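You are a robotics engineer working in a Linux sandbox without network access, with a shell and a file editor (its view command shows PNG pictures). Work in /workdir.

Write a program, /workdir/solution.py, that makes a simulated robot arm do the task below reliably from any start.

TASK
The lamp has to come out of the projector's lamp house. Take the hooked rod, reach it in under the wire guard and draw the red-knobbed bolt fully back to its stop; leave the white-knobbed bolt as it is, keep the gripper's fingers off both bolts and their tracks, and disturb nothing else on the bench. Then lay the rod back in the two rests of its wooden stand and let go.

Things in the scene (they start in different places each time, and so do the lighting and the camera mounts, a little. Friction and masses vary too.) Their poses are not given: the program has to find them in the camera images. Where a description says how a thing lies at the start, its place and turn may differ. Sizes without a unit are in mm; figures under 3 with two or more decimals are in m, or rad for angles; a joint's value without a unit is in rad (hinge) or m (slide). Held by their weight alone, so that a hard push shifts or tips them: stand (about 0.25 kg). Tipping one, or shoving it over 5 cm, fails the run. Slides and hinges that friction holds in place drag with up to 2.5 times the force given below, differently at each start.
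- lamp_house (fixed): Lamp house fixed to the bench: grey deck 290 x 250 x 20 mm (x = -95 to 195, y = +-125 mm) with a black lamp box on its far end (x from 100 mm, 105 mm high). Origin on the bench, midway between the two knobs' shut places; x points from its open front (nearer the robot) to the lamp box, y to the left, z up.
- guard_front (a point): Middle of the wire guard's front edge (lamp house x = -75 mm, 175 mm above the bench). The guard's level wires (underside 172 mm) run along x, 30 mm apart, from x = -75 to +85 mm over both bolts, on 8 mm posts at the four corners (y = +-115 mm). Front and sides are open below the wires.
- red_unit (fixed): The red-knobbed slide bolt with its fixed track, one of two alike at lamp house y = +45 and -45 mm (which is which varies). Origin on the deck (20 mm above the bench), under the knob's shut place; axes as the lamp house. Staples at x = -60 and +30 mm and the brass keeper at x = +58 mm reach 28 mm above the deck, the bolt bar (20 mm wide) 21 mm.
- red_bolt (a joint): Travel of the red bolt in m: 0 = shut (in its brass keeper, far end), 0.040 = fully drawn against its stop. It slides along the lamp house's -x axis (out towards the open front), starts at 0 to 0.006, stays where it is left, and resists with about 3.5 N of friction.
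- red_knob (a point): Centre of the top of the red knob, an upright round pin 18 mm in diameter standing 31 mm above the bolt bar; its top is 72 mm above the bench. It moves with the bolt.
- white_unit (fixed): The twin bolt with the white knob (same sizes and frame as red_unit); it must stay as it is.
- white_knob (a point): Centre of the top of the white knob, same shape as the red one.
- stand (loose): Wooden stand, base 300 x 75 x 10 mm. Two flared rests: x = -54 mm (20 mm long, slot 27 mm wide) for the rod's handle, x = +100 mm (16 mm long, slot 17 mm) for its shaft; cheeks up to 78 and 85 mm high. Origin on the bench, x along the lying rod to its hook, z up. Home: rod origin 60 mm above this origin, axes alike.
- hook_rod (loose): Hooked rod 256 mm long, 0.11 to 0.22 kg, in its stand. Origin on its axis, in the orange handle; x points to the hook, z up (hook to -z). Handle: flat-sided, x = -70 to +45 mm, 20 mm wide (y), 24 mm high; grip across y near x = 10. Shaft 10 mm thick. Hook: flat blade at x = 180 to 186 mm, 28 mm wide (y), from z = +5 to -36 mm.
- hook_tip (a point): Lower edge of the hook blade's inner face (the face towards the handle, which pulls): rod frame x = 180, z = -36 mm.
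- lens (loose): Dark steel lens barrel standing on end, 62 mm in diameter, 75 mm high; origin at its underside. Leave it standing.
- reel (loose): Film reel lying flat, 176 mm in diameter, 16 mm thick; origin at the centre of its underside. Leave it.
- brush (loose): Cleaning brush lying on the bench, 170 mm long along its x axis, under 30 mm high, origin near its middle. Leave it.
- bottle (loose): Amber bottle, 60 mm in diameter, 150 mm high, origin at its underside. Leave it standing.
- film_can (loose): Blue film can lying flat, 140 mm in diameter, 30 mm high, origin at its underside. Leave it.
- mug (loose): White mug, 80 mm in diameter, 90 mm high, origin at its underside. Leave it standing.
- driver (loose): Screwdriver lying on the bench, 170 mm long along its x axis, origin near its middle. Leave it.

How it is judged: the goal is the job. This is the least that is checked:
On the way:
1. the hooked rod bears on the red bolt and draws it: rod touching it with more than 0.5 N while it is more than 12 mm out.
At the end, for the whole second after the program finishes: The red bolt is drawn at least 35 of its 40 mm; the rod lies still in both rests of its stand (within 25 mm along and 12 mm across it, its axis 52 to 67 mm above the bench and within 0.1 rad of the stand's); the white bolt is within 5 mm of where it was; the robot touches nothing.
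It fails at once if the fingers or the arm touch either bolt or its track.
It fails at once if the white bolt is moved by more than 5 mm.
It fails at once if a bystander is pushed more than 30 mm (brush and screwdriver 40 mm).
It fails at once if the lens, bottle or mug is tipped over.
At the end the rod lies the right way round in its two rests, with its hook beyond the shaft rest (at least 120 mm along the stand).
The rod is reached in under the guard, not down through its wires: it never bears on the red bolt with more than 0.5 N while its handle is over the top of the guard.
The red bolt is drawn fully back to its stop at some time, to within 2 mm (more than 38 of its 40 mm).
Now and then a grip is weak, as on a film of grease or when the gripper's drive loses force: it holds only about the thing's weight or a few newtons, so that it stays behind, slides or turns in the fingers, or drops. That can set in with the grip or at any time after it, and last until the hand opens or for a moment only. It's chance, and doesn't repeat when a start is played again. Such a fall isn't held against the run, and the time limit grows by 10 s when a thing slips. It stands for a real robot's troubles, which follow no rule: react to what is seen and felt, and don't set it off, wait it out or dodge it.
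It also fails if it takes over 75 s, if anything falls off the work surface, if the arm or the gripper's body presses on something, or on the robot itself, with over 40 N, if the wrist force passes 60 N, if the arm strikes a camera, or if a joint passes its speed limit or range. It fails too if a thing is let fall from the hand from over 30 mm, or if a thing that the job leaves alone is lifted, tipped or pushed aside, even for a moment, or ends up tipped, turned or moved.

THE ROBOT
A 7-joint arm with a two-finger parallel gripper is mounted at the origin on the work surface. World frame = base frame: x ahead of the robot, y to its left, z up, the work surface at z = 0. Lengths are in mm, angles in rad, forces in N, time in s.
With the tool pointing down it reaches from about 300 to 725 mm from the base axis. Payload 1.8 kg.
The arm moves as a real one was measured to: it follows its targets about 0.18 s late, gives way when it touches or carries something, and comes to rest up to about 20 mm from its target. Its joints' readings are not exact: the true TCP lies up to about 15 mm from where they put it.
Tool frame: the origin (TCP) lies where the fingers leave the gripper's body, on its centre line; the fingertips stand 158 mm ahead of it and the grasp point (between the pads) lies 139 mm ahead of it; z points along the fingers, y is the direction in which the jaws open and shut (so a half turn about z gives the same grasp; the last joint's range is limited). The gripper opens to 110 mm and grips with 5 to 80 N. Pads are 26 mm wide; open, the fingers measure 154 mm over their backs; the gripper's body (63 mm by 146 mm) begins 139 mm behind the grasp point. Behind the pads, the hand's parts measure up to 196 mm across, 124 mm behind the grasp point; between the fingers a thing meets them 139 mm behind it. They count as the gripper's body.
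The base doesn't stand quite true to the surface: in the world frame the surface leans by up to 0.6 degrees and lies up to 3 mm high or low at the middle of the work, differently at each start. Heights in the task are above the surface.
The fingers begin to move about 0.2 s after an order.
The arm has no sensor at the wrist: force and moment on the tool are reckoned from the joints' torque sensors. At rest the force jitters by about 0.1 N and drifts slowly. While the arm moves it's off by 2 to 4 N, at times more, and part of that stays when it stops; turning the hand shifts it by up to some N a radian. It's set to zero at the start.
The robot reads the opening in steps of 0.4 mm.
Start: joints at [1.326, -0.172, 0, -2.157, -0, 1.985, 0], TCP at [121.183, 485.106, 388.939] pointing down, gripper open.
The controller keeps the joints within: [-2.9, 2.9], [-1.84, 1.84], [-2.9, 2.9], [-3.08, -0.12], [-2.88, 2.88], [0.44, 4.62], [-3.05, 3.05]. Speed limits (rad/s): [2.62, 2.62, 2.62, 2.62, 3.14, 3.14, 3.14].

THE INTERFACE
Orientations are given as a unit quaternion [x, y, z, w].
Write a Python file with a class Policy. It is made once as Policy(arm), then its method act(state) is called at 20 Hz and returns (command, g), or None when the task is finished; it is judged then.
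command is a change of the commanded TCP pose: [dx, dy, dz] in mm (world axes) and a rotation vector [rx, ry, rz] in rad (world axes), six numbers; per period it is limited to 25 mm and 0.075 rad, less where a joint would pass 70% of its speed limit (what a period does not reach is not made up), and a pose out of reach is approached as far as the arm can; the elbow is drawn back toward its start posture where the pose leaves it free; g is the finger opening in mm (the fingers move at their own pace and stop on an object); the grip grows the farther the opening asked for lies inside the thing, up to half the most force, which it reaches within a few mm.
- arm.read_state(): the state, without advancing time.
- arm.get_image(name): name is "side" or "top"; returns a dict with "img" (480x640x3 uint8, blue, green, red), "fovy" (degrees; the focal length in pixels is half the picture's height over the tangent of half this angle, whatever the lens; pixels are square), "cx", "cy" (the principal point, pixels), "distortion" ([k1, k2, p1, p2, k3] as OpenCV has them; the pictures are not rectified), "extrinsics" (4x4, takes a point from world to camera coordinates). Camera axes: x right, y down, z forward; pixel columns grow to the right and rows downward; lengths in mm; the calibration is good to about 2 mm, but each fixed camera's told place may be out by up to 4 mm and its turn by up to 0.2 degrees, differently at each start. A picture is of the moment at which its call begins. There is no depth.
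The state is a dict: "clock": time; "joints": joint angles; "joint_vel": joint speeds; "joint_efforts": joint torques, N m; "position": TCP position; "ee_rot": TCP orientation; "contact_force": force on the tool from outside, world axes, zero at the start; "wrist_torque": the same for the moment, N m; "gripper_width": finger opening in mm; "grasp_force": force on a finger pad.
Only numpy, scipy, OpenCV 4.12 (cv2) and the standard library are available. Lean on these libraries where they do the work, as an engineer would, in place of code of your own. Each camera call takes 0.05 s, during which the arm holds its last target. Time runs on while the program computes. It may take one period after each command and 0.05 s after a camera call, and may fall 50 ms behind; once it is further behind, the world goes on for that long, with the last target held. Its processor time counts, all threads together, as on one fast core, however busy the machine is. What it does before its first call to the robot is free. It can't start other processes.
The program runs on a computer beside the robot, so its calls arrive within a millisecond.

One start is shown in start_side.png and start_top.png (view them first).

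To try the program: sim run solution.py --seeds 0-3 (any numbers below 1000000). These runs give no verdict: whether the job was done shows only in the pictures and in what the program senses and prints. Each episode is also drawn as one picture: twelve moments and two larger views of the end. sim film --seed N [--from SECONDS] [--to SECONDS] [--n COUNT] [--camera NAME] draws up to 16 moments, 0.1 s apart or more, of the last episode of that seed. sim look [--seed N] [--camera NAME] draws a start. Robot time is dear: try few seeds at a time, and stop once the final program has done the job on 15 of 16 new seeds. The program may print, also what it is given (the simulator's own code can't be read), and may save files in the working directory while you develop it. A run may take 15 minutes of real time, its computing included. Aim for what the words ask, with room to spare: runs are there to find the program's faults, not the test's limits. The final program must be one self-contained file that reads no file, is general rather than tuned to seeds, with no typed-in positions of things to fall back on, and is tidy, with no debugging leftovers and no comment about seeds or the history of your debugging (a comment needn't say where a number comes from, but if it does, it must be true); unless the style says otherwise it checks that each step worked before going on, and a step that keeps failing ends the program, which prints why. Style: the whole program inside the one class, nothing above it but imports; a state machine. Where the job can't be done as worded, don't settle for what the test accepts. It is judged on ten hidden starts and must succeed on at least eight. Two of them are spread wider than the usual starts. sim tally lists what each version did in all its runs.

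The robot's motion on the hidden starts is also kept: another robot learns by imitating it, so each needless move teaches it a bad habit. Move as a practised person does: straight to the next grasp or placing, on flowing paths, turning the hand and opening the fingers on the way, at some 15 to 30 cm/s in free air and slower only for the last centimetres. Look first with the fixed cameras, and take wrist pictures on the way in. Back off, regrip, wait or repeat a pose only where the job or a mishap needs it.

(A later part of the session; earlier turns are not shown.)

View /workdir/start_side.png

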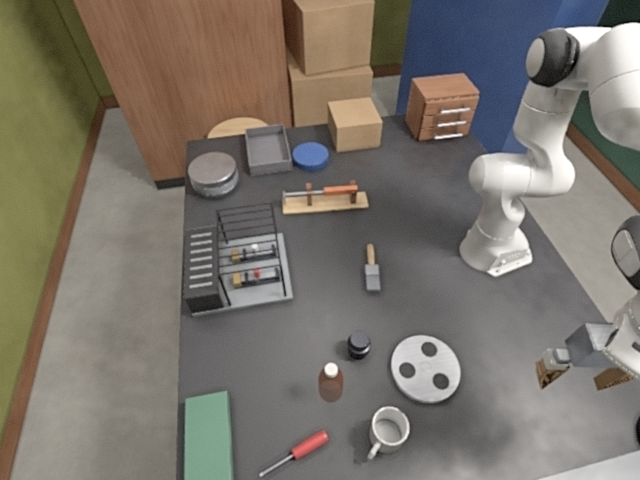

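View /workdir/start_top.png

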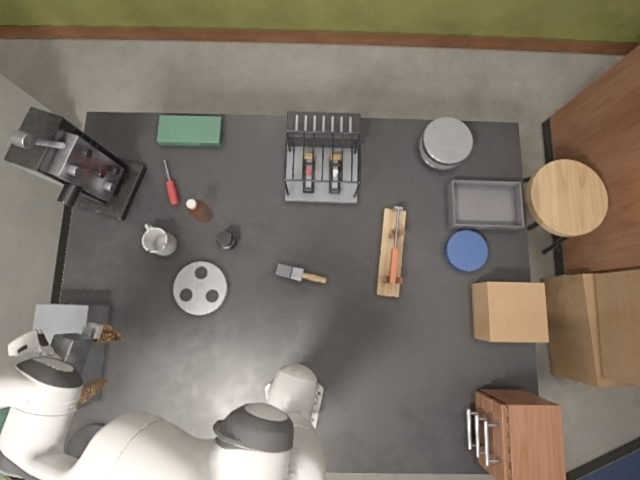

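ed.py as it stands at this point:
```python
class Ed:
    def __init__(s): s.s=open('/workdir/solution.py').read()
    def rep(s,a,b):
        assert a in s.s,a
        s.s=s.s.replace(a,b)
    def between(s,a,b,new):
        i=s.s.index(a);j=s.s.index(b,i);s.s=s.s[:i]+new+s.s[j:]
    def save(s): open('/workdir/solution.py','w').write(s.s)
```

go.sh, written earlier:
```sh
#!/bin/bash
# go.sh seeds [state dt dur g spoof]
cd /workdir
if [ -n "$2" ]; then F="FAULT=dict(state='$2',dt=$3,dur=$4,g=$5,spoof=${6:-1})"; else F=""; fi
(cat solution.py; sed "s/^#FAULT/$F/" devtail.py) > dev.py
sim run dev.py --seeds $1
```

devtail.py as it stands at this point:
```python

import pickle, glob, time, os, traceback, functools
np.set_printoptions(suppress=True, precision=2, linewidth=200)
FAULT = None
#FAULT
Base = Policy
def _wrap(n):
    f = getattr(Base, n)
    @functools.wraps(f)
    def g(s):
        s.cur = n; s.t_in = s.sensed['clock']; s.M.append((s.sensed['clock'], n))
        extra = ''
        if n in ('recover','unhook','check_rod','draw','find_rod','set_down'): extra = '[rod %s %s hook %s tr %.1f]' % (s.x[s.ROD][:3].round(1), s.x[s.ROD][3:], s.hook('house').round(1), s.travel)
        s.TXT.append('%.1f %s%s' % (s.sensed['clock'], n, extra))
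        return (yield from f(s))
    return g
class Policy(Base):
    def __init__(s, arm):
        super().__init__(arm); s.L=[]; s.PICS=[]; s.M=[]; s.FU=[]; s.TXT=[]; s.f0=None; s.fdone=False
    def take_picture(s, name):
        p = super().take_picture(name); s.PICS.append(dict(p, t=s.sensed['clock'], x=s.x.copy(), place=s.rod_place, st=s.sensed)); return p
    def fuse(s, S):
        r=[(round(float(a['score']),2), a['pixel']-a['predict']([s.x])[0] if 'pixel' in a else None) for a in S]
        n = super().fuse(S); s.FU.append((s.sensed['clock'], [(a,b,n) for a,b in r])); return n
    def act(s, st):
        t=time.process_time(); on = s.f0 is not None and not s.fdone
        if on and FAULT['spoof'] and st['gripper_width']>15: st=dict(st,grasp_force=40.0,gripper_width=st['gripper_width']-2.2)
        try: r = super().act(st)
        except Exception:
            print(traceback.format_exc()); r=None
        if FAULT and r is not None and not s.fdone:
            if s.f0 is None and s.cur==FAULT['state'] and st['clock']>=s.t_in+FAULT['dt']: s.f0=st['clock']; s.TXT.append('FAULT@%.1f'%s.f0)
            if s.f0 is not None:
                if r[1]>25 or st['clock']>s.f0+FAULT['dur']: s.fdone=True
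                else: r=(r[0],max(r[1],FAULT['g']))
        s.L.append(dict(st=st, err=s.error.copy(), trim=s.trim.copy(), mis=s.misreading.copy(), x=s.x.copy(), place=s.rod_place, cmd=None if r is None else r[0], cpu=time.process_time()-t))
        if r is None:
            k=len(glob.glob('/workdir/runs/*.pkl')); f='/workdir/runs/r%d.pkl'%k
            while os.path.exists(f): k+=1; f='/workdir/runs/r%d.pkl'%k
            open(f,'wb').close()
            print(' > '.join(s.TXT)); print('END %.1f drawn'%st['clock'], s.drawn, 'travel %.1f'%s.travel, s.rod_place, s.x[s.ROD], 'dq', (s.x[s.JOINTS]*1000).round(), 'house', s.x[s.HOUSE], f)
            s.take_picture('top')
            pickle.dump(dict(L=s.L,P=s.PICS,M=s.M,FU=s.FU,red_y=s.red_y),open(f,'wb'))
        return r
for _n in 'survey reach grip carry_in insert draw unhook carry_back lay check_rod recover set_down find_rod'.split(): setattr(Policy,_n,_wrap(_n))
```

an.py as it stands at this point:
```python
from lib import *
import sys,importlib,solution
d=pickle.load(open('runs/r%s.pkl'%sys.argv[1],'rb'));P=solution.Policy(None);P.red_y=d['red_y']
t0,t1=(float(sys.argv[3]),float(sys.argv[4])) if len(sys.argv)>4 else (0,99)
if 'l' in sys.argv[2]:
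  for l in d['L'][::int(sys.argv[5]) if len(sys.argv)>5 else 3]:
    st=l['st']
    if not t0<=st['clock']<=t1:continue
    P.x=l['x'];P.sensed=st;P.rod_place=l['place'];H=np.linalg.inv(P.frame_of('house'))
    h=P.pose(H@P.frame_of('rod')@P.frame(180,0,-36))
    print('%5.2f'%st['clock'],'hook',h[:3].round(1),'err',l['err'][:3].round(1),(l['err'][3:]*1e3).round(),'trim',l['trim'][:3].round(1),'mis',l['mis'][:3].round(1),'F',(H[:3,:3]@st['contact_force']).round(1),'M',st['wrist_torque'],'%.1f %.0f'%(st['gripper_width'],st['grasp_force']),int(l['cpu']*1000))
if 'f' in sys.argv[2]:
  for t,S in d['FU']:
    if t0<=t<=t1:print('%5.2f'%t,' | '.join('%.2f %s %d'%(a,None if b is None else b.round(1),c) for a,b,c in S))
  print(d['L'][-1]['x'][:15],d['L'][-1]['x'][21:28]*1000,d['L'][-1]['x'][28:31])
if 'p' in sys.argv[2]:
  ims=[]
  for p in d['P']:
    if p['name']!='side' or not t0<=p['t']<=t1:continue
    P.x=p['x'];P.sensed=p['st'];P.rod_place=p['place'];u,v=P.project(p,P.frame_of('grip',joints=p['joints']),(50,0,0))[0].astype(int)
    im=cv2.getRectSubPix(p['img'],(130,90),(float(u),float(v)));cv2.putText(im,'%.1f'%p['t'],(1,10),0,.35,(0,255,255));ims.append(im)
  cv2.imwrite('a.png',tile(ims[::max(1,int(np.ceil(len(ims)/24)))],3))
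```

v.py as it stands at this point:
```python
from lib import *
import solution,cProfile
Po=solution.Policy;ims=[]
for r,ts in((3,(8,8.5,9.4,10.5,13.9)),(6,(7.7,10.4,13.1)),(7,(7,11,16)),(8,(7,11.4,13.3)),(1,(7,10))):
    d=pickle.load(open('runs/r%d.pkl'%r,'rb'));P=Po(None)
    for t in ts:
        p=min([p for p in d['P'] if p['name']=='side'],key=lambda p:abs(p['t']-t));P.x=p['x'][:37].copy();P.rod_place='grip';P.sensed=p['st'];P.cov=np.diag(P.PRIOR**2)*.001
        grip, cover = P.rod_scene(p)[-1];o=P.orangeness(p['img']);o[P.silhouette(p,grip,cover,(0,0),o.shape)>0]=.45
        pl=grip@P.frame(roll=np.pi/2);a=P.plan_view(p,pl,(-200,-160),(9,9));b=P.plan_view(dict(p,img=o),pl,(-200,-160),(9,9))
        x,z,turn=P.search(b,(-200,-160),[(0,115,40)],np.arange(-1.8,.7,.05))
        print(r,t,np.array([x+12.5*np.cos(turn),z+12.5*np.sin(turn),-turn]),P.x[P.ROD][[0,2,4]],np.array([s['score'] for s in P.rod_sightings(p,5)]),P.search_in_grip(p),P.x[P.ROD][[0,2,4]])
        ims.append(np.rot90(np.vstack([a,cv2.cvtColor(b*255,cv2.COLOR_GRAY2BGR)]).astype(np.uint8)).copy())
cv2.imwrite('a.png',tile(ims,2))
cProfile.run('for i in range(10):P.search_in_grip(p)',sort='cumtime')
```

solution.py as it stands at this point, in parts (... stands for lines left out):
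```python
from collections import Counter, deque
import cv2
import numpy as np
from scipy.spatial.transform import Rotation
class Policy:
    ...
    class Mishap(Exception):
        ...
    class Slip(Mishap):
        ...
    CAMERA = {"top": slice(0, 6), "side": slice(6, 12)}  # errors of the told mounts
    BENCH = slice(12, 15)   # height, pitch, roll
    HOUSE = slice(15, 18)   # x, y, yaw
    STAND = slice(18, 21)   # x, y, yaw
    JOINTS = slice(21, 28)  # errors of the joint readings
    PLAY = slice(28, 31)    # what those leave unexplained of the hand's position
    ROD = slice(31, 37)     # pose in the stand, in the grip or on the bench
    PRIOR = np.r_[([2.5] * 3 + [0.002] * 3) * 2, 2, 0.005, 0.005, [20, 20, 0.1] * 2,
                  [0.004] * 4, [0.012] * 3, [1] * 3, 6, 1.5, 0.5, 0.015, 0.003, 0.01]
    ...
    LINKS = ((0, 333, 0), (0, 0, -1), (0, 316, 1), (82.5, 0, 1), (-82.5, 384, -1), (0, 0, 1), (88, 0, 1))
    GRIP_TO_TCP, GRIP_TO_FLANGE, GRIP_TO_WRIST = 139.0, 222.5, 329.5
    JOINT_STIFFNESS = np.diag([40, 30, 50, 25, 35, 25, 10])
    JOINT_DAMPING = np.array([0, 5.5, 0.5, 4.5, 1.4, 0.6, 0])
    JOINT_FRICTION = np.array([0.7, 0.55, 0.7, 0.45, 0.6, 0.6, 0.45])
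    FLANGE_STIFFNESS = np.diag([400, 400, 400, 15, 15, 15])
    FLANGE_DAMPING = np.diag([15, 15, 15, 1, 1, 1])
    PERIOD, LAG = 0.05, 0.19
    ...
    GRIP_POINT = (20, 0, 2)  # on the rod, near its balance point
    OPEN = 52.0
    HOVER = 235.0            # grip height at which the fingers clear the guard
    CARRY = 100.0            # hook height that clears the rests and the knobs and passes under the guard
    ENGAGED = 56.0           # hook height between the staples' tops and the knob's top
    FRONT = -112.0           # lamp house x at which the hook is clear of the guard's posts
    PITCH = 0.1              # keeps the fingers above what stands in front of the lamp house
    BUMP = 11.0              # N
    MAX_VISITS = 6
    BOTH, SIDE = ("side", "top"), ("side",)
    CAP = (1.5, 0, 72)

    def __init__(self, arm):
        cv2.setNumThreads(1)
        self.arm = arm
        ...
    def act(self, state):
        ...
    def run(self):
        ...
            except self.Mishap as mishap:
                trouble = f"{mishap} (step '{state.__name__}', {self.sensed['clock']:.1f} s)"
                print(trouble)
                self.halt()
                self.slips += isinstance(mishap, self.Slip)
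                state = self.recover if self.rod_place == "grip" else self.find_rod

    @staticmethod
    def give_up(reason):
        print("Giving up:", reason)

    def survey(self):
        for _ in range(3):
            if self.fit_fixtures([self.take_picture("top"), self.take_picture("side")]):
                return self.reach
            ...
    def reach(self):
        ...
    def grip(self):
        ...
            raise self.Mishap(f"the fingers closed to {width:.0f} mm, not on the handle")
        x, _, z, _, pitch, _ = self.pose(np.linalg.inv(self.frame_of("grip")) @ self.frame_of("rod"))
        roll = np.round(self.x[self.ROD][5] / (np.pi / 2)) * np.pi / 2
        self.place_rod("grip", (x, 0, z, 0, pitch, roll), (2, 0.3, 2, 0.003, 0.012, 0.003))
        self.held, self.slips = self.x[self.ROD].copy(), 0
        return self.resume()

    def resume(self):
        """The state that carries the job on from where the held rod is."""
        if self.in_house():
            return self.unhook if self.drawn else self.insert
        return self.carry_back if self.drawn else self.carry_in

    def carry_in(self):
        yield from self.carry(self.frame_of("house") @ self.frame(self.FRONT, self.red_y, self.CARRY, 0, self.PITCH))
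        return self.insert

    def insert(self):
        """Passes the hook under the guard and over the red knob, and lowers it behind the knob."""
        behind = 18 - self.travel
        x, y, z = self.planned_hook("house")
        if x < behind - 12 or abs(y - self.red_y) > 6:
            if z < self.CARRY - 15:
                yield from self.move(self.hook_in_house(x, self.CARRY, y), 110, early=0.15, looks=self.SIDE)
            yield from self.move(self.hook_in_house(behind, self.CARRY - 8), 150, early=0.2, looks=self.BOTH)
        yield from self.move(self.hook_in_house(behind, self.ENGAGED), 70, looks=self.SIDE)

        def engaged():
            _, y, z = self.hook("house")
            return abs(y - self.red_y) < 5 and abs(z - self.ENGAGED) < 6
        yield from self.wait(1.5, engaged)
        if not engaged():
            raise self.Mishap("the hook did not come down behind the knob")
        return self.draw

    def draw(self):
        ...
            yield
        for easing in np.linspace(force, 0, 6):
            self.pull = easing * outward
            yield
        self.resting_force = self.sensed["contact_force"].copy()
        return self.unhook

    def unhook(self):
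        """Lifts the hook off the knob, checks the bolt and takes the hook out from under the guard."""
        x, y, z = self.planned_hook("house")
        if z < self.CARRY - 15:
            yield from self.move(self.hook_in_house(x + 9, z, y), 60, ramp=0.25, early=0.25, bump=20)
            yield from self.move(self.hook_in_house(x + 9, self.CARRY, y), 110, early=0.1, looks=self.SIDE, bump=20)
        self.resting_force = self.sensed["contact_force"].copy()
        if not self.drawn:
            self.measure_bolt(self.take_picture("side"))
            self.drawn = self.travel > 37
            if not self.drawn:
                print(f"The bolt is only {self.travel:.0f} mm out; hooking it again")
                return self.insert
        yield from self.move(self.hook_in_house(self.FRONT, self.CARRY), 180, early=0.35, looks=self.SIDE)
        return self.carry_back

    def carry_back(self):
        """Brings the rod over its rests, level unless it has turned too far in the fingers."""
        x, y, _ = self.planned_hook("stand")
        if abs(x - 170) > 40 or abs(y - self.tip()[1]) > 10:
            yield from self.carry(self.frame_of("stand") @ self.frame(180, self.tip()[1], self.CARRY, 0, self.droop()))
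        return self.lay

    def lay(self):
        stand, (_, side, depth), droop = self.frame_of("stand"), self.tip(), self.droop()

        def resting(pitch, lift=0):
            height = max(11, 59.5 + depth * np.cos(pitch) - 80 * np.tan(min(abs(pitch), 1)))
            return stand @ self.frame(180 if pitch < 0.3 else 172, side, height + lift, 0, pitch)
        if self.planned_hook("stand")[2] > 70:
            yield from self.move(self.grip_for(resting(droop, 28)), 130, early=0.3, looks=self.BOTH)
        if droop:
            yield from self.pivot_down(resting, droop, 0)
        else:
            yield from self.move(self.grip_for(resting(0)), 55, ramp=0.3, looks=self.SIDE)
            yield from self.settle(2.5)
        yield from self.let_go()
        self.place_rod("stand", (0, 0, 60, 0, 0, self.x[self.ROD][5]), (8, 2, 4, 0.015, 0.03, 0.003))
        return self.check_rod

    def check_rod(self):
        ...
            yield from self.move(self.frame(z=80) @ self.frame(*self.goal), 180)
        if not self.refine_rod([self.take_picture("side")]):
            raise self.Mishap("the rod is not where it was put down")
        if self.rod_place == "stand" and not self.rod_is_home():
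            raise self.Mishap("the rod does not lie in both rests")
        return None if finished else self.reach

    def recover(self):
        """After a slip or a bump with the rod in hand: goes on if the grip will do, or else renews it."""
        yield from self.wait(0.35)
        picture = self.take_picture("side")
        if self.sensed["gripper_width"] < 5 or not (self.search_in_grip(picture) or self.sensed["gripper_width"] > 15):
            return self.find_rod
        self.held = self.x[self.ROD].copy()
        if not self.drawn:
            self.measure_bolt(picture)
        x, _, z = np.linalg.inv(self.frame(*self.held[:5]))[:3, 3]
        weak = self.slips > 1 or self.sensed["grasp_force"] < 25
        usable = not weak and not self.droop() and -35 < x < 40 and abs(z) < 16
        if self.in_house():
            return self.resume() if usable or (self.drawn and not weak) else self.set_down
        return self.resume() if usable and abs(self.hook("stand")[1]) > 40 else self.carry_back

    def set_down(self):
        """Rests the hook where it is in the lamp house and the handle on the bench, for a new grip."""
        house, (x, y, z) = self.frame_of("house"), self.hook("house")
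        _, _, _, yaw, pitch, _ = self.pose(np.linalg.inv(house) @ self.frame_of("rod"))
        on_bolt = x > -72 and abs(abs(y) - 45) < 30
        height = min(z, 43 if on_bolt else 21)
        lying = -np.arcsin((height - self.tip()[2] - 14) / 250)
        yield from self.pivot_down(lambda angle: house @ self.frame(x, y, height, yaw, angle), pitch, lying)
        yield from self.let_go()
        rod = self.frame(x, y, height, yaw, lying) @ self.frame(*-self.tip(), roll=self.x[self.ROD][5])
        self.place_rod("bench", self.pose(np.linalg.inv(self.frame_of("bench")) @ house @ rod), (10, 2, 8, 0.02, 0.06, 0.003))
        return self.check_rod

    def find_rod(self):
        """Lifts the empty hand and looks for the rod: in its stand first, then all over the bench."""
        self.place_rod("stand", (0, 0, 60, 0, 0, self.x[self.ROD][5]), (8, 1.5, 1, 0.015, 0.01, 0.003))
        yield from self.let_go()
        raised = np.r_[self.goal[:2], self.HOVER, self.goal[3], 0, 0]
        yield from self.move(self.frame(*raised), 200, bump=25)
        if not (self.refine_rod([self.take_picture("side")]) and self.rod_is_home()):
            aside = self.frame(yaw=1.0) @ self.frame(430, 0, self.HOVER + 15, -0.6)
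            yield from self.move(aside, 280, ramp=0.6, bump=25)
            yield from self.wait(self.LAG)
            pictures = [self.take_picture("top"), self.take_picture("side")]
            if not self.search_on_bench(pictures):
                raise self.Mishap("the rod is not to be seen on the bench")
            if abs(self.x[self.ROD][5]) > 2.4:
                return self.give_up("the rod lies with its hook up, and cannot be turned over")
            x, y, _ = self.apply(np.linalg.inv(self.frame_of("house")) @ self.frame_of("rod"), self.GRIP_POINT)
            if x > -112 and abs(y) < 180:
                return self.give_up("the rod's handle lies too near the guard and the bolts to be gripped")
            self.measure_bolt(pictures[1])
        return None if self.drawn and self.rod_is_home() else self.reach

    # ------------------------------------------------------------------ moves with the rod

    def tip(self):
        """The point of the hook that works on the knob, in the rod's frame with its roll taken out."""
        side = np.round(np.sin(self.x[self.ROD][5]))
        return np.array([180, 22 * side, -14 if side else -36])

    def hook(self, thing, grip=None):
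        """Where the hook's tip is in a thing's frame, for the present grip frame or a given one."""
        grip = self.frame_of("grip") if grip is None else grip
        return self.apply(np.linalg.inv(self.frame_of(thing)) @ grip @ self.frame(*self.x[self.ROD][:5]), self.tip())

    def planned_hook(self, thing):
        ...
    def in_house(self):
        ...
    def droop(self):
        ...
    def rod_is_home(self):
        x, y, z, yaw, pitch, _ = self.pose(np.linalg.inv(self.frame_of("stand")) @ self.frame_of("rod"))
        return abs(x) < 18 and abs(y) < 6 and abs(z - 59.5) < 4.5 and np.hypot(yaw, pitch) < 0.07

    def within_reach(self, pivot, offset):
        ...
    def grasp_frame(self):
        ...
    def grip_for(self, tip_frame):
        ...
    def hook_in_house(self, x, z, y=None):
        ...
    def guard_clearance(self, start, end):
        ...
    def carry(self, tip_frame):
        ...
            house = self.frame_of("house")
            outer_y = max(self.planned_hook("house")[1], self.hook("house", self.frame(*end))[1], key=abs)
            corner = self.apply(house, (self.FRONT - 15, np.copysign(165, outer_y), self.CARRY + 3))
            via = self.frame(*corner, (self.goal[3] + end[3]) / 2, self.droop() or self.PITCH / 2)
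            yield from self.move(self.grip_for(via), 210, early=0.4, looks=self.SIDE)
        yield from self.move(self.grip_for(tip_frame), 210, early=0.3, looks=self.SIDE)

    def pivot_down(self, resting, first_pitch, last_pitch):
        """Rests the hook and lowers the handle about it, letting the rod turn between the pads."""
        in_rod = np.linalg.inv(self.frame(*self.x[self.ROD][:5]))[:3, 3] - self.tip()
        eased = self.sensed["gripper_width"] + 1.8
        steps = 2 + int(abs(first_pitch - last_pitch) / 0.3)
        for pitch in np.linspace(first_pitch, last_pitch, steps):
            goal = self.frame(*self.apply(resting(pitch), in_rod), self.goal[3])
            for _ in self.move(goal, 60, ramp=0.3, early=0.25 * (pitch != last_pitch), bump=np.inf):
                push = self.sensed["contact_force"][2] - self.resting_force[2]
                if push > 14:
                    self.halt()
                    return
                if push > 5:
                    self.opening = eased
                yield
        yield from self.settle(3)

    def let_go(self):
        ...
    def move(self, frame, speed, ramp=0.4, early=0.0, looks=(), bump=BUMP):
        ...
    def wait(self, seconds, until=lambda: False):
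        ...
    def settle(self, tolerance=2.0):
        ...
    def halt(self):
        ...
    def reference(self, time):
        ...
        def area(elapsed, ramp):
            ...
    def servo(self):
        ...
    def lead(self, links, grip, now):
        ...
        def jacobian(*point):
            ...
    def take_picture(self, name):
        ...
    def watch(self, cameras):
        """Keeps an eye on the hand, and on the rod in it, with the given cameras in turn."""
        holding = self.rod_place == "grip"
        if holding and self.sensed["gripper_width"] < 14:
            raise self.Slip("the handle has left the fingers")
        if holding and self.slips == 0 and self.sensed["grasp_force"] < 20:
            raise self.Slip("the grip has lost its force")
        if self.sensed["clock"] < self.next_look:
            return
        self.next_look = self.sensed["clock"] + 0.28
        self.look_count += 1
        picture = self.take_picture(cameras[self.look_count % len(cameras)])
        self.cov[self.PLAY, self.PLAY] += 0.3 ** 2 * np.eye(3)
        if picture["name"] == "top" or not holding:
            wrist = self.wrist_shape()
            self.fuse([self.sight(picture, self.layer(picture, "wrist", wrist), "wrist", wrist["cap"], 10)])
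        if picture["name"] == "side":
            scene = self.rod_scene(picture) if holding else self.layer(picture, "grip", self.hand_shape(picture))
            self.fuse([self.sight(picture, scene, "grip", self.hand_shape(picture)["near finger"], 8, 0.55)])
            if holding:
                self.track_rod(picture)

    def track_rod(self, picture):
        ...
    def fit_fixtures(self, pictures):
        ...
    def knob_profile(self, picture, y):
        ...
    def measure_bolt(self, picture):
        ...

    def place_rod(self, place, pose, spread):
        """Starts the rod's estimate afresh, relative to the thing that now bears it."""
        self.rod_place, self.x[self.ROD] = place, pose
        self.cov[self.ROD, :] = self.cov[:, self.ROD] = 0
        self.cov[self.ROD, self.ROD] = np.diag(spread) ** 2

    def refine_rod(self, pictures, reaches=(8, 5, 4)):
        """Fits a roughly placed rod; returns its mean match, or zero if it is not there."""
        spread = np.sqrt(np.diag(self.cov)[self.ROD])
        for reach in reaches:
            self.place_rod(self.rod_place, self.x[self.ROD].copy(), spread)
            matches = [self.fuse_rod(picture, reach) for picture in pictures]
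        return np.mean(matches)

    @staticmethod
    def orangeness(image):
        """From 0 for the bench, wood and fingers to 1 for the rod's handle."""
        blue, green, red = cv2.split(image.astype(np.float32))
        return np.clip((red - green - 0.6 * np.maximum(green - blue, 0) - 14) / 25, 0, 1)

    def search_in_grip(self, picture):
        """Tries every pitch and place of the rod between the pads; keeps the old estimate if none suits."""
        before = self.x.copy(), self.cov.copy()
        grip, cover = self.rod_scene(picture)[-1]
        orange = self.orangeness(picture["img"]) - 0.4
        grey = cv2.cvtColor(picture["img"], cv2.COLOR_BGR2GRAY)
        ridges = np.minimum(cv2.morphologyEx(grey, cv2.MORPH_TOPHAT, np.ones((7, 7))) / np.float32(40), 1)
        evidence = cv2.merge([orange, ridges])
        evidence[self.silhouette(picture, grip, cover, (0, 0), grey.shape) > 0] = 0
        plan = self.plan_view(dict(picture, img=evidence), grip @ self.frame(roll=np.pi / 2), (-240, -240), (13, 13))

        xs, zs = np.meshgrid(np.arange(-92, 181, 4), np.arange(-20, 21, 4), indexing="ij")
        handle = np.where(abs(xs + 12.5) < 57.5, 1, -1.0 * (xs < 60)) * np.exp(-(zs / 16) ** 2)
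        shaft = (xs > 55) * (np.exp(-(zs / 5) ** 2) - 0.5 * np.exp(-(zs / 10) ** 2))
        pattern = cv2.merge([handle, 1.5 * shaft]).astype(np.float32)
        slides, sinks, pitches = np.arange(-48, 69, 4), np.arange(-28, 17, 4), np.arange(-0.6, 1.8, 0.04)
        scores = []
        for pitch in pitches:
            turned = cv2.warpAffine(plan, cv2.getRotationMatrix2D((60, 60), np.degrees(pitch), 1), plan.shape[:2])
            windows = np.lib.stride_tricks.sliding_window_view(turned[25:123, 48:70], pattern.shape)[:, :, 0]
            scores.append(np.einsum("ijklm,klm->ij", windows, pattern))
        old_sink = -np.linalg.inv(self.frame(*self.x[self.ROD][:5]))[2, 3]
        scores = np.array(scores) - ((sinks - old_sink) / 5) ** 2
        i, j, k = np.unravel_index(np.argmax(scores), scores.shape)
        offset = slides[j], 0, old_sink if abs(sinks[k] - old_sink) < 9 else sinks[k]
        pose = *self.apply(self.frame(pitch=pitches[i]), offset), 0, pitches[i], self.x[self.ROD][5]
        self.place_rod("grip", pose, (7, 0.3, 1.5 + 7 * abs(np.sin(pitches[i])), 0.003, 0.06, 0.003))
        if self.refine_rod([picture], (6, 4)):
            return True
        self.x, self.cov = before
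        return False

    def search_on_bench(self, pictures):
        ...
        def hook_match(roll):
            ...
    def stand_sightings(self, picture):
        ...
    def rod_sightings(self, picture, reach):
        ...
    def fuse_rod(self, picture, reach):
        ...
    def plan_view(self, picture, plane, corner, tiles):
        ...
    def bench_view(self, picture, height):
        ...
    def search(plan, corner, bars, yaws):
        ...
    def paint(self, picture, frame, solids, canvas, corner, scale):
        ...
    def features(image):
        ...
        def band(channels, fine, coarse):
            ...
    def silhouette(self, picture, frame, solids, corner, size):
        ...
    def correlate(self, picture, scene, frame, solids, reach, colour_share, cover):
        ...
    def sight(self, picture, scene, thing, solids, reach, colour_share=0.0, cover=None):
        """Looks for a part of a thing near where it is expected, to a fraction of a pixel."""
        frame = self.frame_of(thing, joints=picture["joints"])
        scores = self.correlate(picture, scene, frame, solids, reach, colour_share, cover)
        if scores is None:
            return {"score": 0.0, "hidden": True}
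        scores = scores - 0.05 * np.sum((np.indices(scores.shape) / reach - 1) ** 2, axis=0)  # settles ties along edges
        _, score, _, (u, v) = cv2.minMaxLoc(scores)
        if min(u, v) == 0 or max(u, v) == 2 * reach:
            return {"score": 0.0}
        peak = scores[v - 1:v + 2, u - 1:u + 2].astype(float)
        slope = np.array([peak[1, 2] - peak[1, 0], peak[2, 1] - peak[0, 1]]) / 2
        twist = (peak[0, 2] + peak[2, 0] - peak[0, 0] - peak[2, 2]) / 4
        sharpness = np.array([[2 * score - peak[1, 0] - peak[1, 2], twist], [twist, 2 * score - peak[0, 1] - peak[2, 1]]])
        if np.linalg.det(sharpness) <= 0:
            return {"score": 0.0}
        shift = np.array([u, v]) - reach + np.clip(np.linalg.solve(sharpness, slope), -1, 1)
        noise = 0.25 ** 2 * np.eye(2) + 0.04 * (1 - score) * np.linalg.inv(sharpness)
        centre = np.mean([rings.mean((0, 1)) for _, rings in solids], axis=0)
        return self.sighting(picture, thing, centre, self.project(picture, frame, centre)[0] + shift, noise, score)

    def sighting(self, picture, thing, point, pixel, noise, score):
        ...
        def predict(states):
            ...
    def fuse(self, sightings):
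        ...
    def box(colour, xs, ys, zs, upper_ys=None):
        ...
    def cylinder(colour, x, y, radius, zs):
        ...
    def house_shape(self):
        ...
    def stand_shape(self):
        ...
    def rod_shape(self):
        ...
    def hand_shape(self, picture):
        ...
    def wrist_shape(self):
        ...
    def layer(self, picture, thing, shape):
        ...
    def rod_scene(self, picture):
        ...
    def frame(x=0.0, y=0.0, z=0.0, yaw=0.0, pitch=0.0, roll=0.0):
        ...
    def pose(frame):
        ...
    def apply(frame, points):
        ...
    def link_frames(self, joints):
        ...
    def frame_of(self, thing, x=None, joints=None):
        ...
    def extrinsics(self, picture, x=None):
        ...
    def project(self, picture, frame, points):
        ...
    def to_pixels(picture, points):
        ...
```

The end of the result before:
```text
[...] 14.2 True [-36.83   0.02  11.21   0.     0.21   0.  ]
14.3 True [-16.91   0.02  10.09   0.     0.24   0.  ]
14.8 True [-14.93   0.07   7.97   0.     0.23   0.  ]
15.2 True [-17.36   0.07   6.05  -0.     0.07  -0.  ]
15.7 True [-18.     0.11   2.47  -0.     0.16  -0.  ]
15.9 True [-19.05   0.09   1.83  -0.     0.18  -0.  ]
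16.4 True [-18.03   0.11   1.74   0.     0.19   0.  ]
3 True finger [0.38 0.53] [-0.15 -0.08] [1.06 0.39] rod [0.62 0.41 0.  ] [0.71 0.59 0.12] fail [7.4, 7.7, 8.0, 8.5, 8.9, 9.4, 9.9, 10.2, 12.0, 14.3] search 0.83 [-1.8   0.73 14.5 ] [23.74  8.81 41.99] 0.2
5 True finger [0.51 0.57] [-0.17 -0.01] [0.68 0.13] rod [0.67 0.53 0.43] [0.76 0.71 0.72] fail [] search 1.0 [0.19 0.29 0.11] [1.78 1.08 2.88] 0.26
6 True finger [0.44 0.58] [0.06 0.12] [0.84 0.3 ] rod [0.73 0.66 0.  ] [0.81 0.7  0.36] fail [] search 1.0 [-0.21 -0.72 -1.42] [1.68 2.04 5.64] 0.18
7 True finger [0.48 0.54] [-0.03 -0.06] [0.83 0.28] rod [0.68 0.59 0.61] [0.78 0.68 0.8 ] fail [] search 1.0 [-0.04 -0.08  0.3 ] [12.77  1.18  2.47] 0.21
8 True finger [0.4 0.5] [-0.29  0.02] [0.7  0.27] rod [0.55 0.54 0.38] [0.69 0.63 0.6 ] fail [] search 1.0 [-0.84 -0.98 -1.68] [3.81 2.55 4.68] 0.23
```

```bash
cd /workdir; ./go.sh 10 carry_in 0 99 19.93; ./go.sh 11 carry_in 1.2 99 20.0; ./go.sh 12 carry_in 1.8 0.7 24
```

```text
seed 10: ran (11.99 s, 0.59 s of it while the program computed)
  peaks (forces smoothed over 0.04 s; joint_speed as a share of its limit): {'wrist_N': 5.91, 'joint_speed': 0.23}
  printed:
    the rod has slipped in the fingers (step 'carry_in', 7.5 s)
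    the rod has slipped in the fingers (step 'carry_back', 7.9 s)
    the rod has slipped in the fingers (step 'carry_back', 8.2 s)
    the rod has slipped in the fingers (step 'lay', 9.2 s)
    the rod has slipped in the fingers (step 'carry_back', 9.5 s)
    the rod has slipped in the fingers (step 'carry_back', 9.9 s)
    the rod has slipped in the fingers (step 'carry_back', 10.5 s)
    Giving up: step 'recover' keeps being needed; last trouble: the rod has slipped in the fingers (step 'carry_back', 10.5 s)
    0.0 survey > 0.0 reach > 5.7 grip > 6.0 carry_in > FAULT@6.0 > 7.5 recover[rod [ 28.9   0.1 -23.7] [-0.  0. -0.] hook [ 119.6 -382.9   75.1] tr 5.6] > 7.9 carry_back > 7.9 recover[rod [ 42.2   0.2 -21.2] [ 0.    0.01 -0.  ] hook [ 110.1 -355.7   88.6] tr 5.6] > 8.2 carry_back > 8.2 recover[rod [ 32.2   0.  -13. ] [-0.    0.01 -0.  ] hook [ 124.  -396.8   80.9] tr 5.6] > 8.6 carry_back > 9.0 lay > 9.2 recover[rod [ 29.8   0.1 -37.7] [-0.  0. -0.] hook [ 125.1 -417.4   42.4] tr 5.7] > 9.5 carry_back > 9.5 recover[rod [ 31.7   0.  -48.3] [-0.    0.19 -0.  ] hook [ 115.5 -425.4    1.2] tr 5.7] > 9.9 carry_back > 9.9 recover[rod [ 30.2   0.  -47.3] [-0.    0.27 -0.  ] hook [ 109.8 -408.9  -16.8] tr 5.7] > 10.2 carry_back
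    END 10.5 drawn False travel 5.7 grip [ 21.8    0.02 -24.97  -0.    -0.04  -0.  ] dq [  3.   2.   6.  -1.  36. -19.  34.] house [658.42  46.09  -0.4 ] /workdir/runs/r9.pkl
seed 10 drawn, picture: /workdir/pics/film_25_10.png
1 run
seed 11: stopped at 36.52 s: the program stopped with an error, or used up its computing time (36.52 s, 0.47 s of it while the program computed)
  peaks (forces smoothed over 0.04 s; joint_speed as a share of its limit): {'wrist_N': 16.51, 'joint_speed': 0.28}
  printed:
    Traceback (most recent call last):
      File "/workdir/dev.py", line 977, in act
        pickle.dump(dict(L=s.L,P=s.PICS,M=s.M,FU=s.FU,red_y=s.red_y),open(f,'wb'))
        ~~~~~~~~~~~^^^^^^^^^^^^^^^^^^^^^^^^^^^^^^^^^^^^^^^^^^^^^^^^^^^^^^^^^^^^^^^
    OSError: [Errno 27] File too large
    the grip has lost its force (step 'carry_in', 5.9 s)
    the rod has slipped in the fingers (step 'carry_in', 10.5 s)
    the rod is not where it was put down (step 'check_rod', 13.6 s)
    0.0 survey > 0.0 reach > 5.3 grip > 5.7 carry_in > 5.9 recover[rod [-19.5  -0.   -1.6] [0. 0. 0.] hook [ -51.8 -272.9   25.8] tr 1.7] > 6.2 carry_back > 6.2 lay > 7.1 check_rod[rod [ 0.  0. 60.] [0. 0. 0.] hook [ -35.8 -280.8   87.2] tr 1.3] > 7.1 reach > 8.0 grip > 8.4 carry_in > FAULT@9.6 > 10.5 recover[rod [ 17.4   0.1 -33.1] [ 0.   -0.29  0.  ] hook [-79.6 -70.6 122.1] tr 1.3] > 10.8 set_down[rod [28.3 -0.  -8.9] [-0.   -0.33  0.  ] hook [-68.8 -52.4 152. ] tr 0.8] > 13.6 check_rod[rod [312.8 -65.6  31. ] [ 0.06 -0.26  0.  ] hook [ 212.3 -125.3   83.5] tr 0.8] > 13.6 find_rod[rod [312.8 -65.6  31. ] [ 0.06 -0.26  0.  ] hook [ 212.3 -125.3   83.5] tr 0.8] > 17.4 reach > 22.8 grip > 23.1 carry_in > 24.9 insert > 26.9 draw[rod [-17.3  -0.   -9. ] [-0.   -0.01  1.57] hook [15.5 45.9 55.7] tr 1.6] > 30.4 unhook[rod [-17.1   0.  -10.3] [-0.   -0.02  1.57] hook [-29.4  44.1  61.9] tr 1.6] > 32.0 carry_back > 33.5 lay > 35.6 check_rod[rod [ 0.  0. 60.] [0.   0.   1.57] hook [ -29.  -258.4  114.6] tr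 40.6]
    END 36.4 drawn True travel 40.6 stand [ 3.39  0.07 57.86  0.   -0.02  1.57] dq [  3.   3.   8.   0.  20. -12. -15.] house [557.37   6.66   0.12] /workdir/runs/r10.pkl
seed 11 drawn, picture: /workdir/pics/film_26_11.png
1 run
seed 12: ran (30.07 s, 0.62 s of it while the program computed)
  peaks (forces smoothed over 0.04 s; joint_speed as a share of its limit): {'wrist_N': 9.88, 'joint_speed': 0.3}
  printed:
    the grip has lost its force (step 'insert', 8.6 s)
    0.0 survey > 0.0 reach > 5.6 grip > 6.0 carry_in > FAULT@7.8 > 8.1 insert > 8.6 recover[rod [-21.5  -0.    0.5] [ 0. -0.  0.] hook [-94.4 -42.6 102.2] tr 2.4] > 8.9 find_rod[rod [-21.5  -0.    0.5] [ 0. -0.  0.] hook [-86.8 -42.2  94.7] tr 2.4] > 12.7 reach > 17.1 grip > 17.4 carry_in > 18.5 insert > 20.6 draw[rod [-22.7  -0.   -8.1] [-0.    0.01 -1.57] hook [ 12.3 -45.4  55.5] tr 2.4] > 23.2 unhook[rod [-23.5  -0.1  -9. ] [-0.    0.01 -1.57] hook [-31.5 -43.6  60.7] tr 2.4] > 24.7 carry_back > 26.2 lay > 27.8 check_rod[rod [ 0.  0. 60.] [ 0.    0.   -1.57] hook [ -45.  -404.7  123. ] tr 41.2]
    END 28.7 drawn True travel 41.2 stand [ 0.05 -0.01 59.   -0.01 -0.01 -1.57] dq [ 4.  3.  5. -2. 23. -8. -9.] house [618.59   1.73   0.11] /workdir/runs/r11.pkl
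seed 12 drawn, picture: /workdir/pics/film_27_12.png
1 run
```

```bash
cd /workdir; sim tally; sim film --seed 11 --from 9.4 --to 24 --n 16 --camera side
```

View /workdir/pics/film_27_12.png

```text
version 1, grab.py: 2 runs, on seeds 0-1; peak wrist force 0 N, highest fall 0 mm, largest shift of a thing to be left alone 0 mm
version 2, grab.py: 12 runs, on seeds 2-13; peak wrist force 0 N, highest fall 0 mm, largest shift of a thing to be left alone 0 mm
version 3, exp1.py: 1 runs, on seeds 3; peak wrist force 1 N, highest fall 0 mm, largest shift of a thing to be left alone 0 mm
version 4, dev.py: 1 runs, on seeds 3; peak wrist force 10 N, highest fall 0 mm, largest shift of a thing to be left alone 0 mm
version 5, dev.py: 3 runs, on seeds 4-6; peak wrist force 46 N, highest fall 0 mm, largest shift of a thing to be left alone 0 mm
version 6, exp2.py: 1 runs, on seeds 7; peak wrist force 2 N, highest fall 0 mm, largest shift of a thing to be left alone 0 mm
version 7, dev.py: 4 runs, on seeds 6-9; peak wrist force 18 N, highest fall 0 mm, largest shift of a thing to be left alone 0 mm
version 8, dev.py: 1 runs, on seeds 10; peak wrist force 6 N, highest fall 3 mm, largest shift of a thing to be left alone 0 mm
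version 9, dev.py: 1 runs, on seeds 11; peak wrist force 16 N, highest fall 79 mm, largest shift of a thing to be left alone 0 mm
version 10, dev.py: 1 runs, on seeds 12; peak wrist force 10 N, highest fall 83 mm, largest shift of a thing to be left alone 1 mm
The program as it stands hasn't run.
picture: /workdir/pics/part_0_11.png
```

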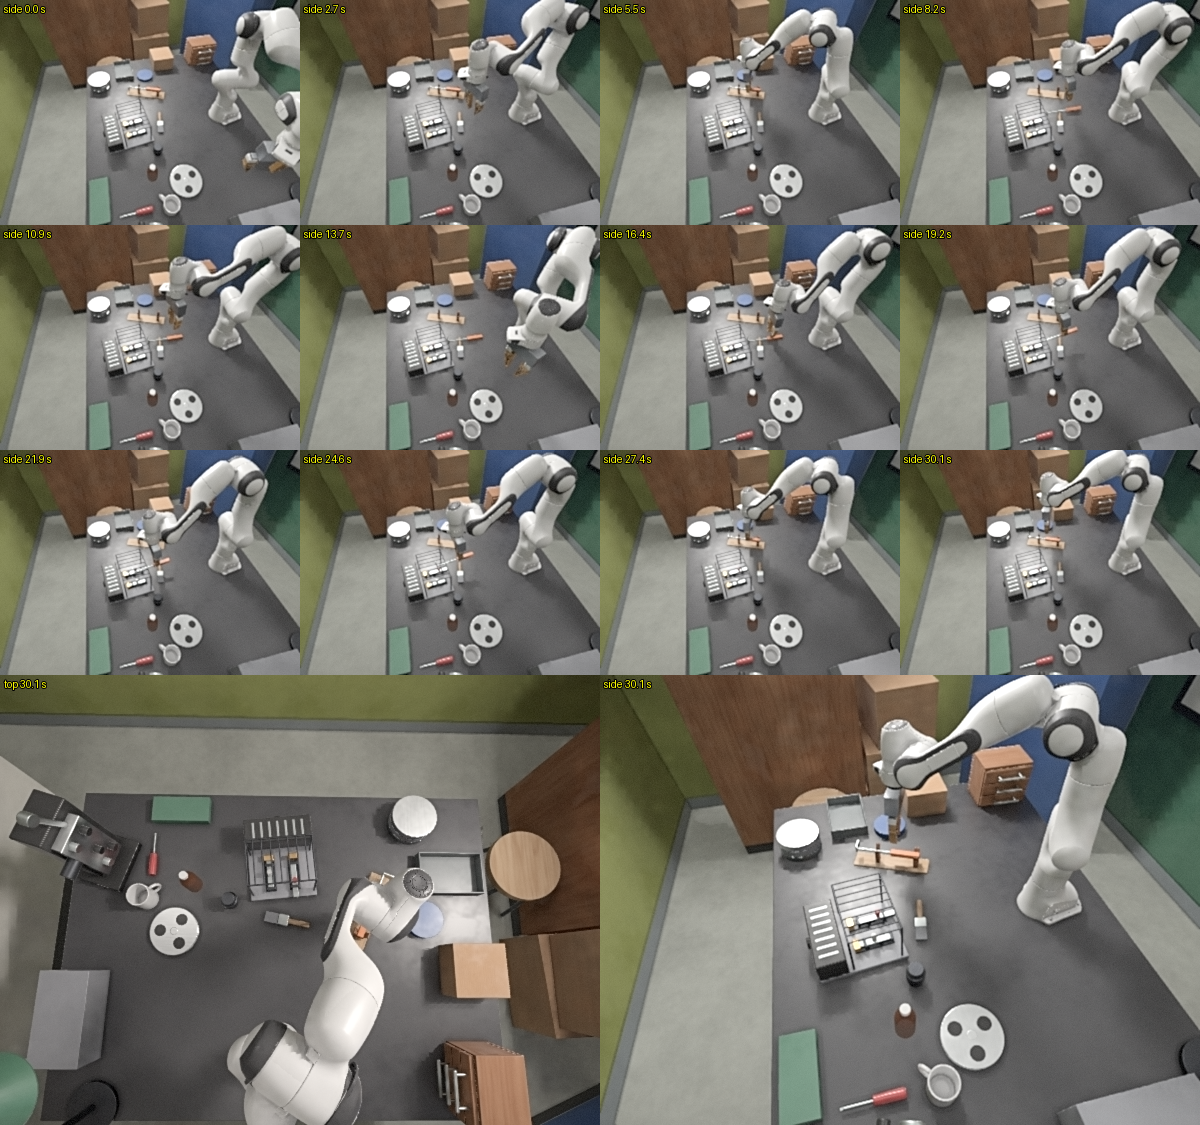

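```bash
cd /workdir; python3 - <<'E'
from ed import *
e=Ed()
e.between("    def resume(self):","    def carry_in(self):",'''    def resume(self):
        """The state that carries the job on from where the held rod is, or takes it home for a new grip."""
        if self.drawn or self.slips:
            return self.withdraw if self.in_house() else self.carry_back
        return self.insert if self.in_house() else self.carry_in

''')
e.between("    def unhook(self):","    def carry_back(self):",'''    def unhook(self):
        """Lifts the hook off the knob and looks how far the bolt has come."""
        yield from self.lift_hook()
        self.measure_bolt(self.take_picture("side"))
        self.drawn = self.travel > 37.5
        if not self.drawn:
            print(f"The bolt is only {self.travel:.0f} mm out; hooking it again")
        return self.resume()

    def withdraw(self):
        yield from self.lift_hook()
        y = self.planned_hook("house")[1]
        yield from self.move(self.hook_in_house(self.FRONT, self.CARRY, y), 180, early=0.35, looks=self.SIDE)
        return self.carry_back

''')
e.rep('''    def pivot_down(''','''    def lift_hook(self):
        """In the lamp house: eases the hook off the knob and raises it over the knob's top."""
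        x, y, z = self.planned_hook("house")
        if z < self.CARRY - 12:
            yield from self.move(self.hook_in_house(x + 8, z, y), 60, ramp=0.25, early=0.25, bump=20)
            yield from self.move(self.hook_in_house(x + 8, self.CARRY - 3, y), 110, early=0.1, looks=self.SIDE, bump=20)
            self.resting_force = self.sensed["contact_force"].copy()

    def pivot_down(''')
e.rep('''            if z < self.CARRY - 15:
                yield from self.move(self.hook_in_house(x, self.CARRY, y), 110, early=0.15, looks=self.SIDE)
''','''            yield from self.lift_hook()
''')
e.rep("x, y, z = self.planned_hook(\"house\")\n        if x < behind","x, y, _ = self.planned_hook(\"house\")\n        if x < behind")
e.between("    def recover(self):","    def set_down(self):",'''    def recover(self):
        """After a slip or a bump with the rod in hand: sees how it is held now."""
        yield from self.wait(0.2)
        if self.sensed["gripper_width"] < 5:
            return self.find_rod
        picture = self.take_picture("side")
        if not self.search_in_grip(picture) and self.sensed["gripper_width"] < 14:
            return self.find_rod
        self.held = self.x[self.ROD].copy()
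        x, _, z = self.hook("house")
        cannot_lift = self.slips > 2 and self.in_house() and x > -75 and z < 80
        return self.set_down if cannot_lift else self.resume()

''')
e.rep('''        if holding and self.sensed["gripper_width"] < 14:''','''        if holding and self.sensed["gripper_width"] < (5 if self.slips else 14):''')
e.rep('''        stand, (_, side, depth), droop = self.frame_of("stand"), self.tip(), self.droop()
''','''        """Lowers the rod into its rests, a little forward if the fingers would meet the handle's rest."""
        forward = np.clip(-26 - self.grip_on_rod()[0], 0, 18)
        stand, (_, side, depth), droop = self.frame_of("stand") @ self.frame(forward), self.tip(), self.droop()
''')
e.rep('''(0, 0, 60, 0, 0, self.x[self.ROD][5]), (8, 2, 4,''','''(forward, 0, 60, 0, 0, self.x[self.ROD][5]), (8, 2, 4,''')
e.rep("abs(x) < 18 and","abs(x) < 21 and")
e.rep('''    def hook(self, thing''','''    def grip_on_rod(self):
        return np.linalg.inv(self.frame(*self.x[self.ROD][:5]))[:3, 3]

    def hook(self, thing''')
e.rep("in_rod = np.linalg.inv(self.frame(*self.x[self.ROD][:5]))[:3, 3] - self.tip()","in_rod = self.grip_on_rod() - self.tip()")
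e.rep("old_sink = -np.linalg.inv(self.frame(*self.x[self.ROD][:5]))[2, 3]","old_sink = -self.grip_on_rod()[2]")
e.between("    def refine_rod","    @staticmethod\n    def orangeness",'''    def refine_rod(self, pictures, reaches=(8, 5, 4)):
        """Fits a roughly placed rod, and nothing else; returns its mean match, or zero if it is not there."""
        x, cov = self.x.copy(), self.cov.copy()
        for reach in reaches:
            matches = [self.fuse_rod(picture, reach) for picture in pictures]
            x[self.ROD], spread = self.x[self.ROD], np.sqrt(np.diag(self.cov)[self.ROD])
            self.x, self.cov = x.copy(), cov.copy()
        self.place_rod(self.rod_place, x[self.ROD], spread)
        return np.mean(matches)

''')
e.rep("MAX_VISITS = 6","MAX_VISITS = 10")
e.rep("noise = 0.25 ** 2","noise = 0.3 ** 2")
e.rep('''            if abs(self.x[self.ROD][5]) > 2.4:
                return self.give_up("the rod lies with its hook up, and cannot be turned over")
''','''            if max(abs(self.x[self.ROD][[3, 5]])) > 2.2:
                return self.give_up("the rod lies hook up or turned about, where the wrist cannot make up for it")
''')
e.save()
s=open('devtail.py').read()
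s=s.replace("        if on and FAULT['spoof']","        if on and st['grasp_force']==0 and st['clock']>s.f0+.6 and FAULT['g']<21: s.fdone=True; on=False\n        if on and FAULT['spoof']")
s=s.replace("s.PICS.append(dict(p, t=","s.PICS.append(dict(p, img=p['img'][40:400,150:540].copy() if s.PICS[1:] else p['img'], t=").replace("unhook carry_back","unhook withdraw carry_back")
s=s.replace("            pickle.dump(","            for p in s.PICS[2:]: p['img']=cv2.imencode('.jpg',p['img'],[1,98])[1]\n            pickle.dump(")
open('devtail.py','w').write(s)
s=open('lib.py').read()+'''
def run(r):
    d=pickle.load(open('runs/r%s.pkl'%r,'rb'))
    for p in d['P']:
        if p['img'].ndim<3:
            im=np.zeros((480,640,3),np.uint8);im[40:400,150:540]=cv2.imdecode(p['img'],1);p['img']=im
    return d
'''
open('lib.py','w').write(s)
E
sed -i "s/pickle.load(open('runs\/r%s.pkl'%sys.argv\[1\],'rb'))/run(sys.argv[1])/" an.py;  sed -i "s/pickle.load(open('runs\/r%d.pkl'%r,'rb'))/run(r)/" ev.py
./go.sh 10 insert 0.5 99 19.85; ./go.sh 13 carry_in 1.3 99 19.96; ./go.sh 14 carry_in 0 99 20.05
```

```text
seed 10: ran (43.85 s, 0.55 s of it while the program computed)
  peaks (forces smoothed over 0.04 s; joint_speed as a share of its limit): {'wrist_N': 9.9, 'joint_speed': 0.35}
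  printed:
    the rod has slipped in the fingers (step 'draw', 12.3 s)
    the rod has slipped in the fingers (step 'carry_back', 14.6 s)
    the rod has slipped in the fingers (step 'carry_back', 15.5 s)
    the rod has slipped in the fingers (step 'carry_back', 16.1 s)
    0.0 survey > 0.0 reach > 5.7 grip > 6.0 carry_in > 9.2 insert > FAULT@9.7 > 11.3 draw[rod [-21.8  -0.    2.3] [ 0.    0.02 -0.  ] hook [  9.7 -44.1  52.9] tr 5.6] > 12.3 recover[rod [-13.2   0.2  -4.6] [-0.   -0.03 -0.  ] hook [  4.1 -46.7  53.5] tr 5.6] > 12.5 withdraw > 14.4 carry_back > 14.6 recover[rod [ -8.8   0.  -10.6] [-0.    0.61 -0.  ] hook [-166.7  -48.8    5.3] tr 5.6] > 14.8 carry_back > 15.5 recover[rod [ -3.6   0.  -10. ] [-0.    0.89 -0.  ] hook [-205.   -47.3   16.4] tr 5.6] > 15.7 carry_back > 16.1 recover[rod [-11.2   0.   -5.4] [-0.    1.26 -0.  ] hook [-284.2  -53.9    6.7] tr 5.6] > 16.3 carry_back > 19.9 lay > 26.3 check_rod[rod [ 0.  0. 60.] [ 0.  0. -0.] hook [ 127.2 -436.5  100. ] tr 5.6] > 26.3 reach > 27.7 grip > 28.0 carry_in > 31.2 insert > 33.3 draw[rod [-22.1   0.    0.5] [ 0.   -0.01 -0.  ] hook [  9.7 -45.1  53.9] tr 5.6] > 35.8 unhook[rod [-23.2   0.   -0.1] [ 0. -0. -0.] hook [-31.9 -46.2  56.2] tr 5.6] > 36.7 withdraw > 37.3 carry_back > 39.8 lay > 41.5 check_rod[rod [ 0.  0. 60.] [ 0.  0. -0.] hook [ 151.3 -436.8   81.4] tr 40.4]
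    END 42.4 drawn True travel 40.4 stand [ 2.09  0.07 57.55 -0.01  0.   -0.  ] dq [  1.   1.   6.  -2.  18.  -8. -21.] house [655.95  45.5   -0.4 ] /workdir/runs/r12.pkl
seed 10 drawn, picture: /workdir/pics/film_28_10.png
1 run
seed 13: ran (29.78 s, 0.73 s of it while the program computed)
  peaks (forces smoothed over 0.04 s; joint_speed as a share of its limit): {'wrist_N': 12.9, 'joint_speed': 0.29}
  printed:
    the rod has slipped in the fingers (step 'insert', 7.7 s)
    the handle has left the fingers (step 'carry_back', 8.1 s)
    0.0 survey > 0.0 reach > 5.5 grip > 5.9 carry_in > FAULT@7.2 > 7.6 insert > 7.7 recover[rod [-13.8  -0.1 -21.1] [ 0.   -0.35 -0.  ] hook [-100.2  -89.7  147.4] tr 2.6] > 7.9 carry_back > 8.1 recover[rod [-13.8  -0.1 -21.1] [ 0.   -0.35 -0.  ] hook [-109.9  -94.5  152.5] tr 2.6] > 8.3 find_rod[rod [-13.8  -0.1 -21.1] [ 0.   -0.35 -0.  ] hook [-112.6 -112.4  151.3] tr 2.6] > 12.2 reach > 16.8 grip > 17.1 carry_in > 18.3 insert > 20.3 draw[rod [-18.9  -0.1  -3.6] [0.   0.01 0.  ] hook [ 14.3 -44.7  54.7] tr 2.8] > 23.2 unhook[rod [-19.3  -0.1  -4.1] [ 0.   -0.02  0.  ] hook [-30.5 -44.8  62.6] tr 2.8] > 24.1 withdraw > 24.7 carry_back > 25.7 lay > 27.5 check_rod[rod [ 0.  0. 60.] [0. 0. 0.] hook [-105.5 -294.1   88.2] tr 41.2]
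    END 28.4 drawn True travel 41.2 stand [ 0.94 -0.05 57.7  -0.   -0.01  0.  ] dq [  3.   2.   6.  -1.  21. -10. -23.] house [686.26  22.89   0.23] /workdir/runs/r13.pkl
seed 13 drawn, picture: /workdir/pics/film_29_13.png
1 run
seed 14: ran (25.92 s, 0.57 s of it while the program computed)
  peaks (forces smoothed over 0.04 s; joint_speed as a share of its limit): {'wrist_N': 31.61, 'joint_speed': 0.25}
  printed:
    the rod has slipped in the fingers (step 'carry_in', 6.6 s)
    the handle has left the fingers (step 'lay', 7.2 s)
    0.0 survey > 0.0 reach > 5.7 grip > 6.0 carry_in > FAULT@6.0 > 6.6 recover[rod [-20.    0.1 -26.5] [ 0.   -0.01 -0.  ] hook [ -91.7 -216.2   28. ] tr 3.9] > 6.8 carry_back > 6.8 lay > 7.2 recover[rod [-20.    0.1 -26.5] [ 0.   -0.01 -0.  ] hook [ -94.9 -214.3   33.8] tr 3.9] > 7.4 find_rod[rod [-20.    0.1 -26.5] [ 0.   -0.01 -0.  ] hook [ -93.4 -215.    33.4] tr 3.9] > 8.9 reach > 10.8 grip > 11.2 carry_in > 13.4 insert > 15.5 draw[rod [-18.6  -0.1  -0.2] [-0.    0.01 -0.  ] hook [13.3 43.2 51.7] tr 3.9] > 18.8 unhook[rod [-19.1   0.1   0.4] [ 0.   -0.02 -0.  ] hook [-29.8  47.4  64.2] tr 3.9] > 19.7 withdraw > 20.3 carry_back > 21.8 lay > 23.7 check_rod[rod [ 0.  0. 60.] [ 0.  0. -0.] hook [ -70.7 -218.1   85.9] tr 40.2]
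    END 24.5 drawn True travel 40.2 stand [ 0.77 -0.49 60.47  0.01  0.01 -0.  ] dq [  5.   1.   4.  -2.  19. -11.  18.] house [ 686.93 -116.     -0.17] /workdir/runs/r14.pkl
seed 14 drawn, picture: /workdir/pics/film_30_14.png
1 run
```

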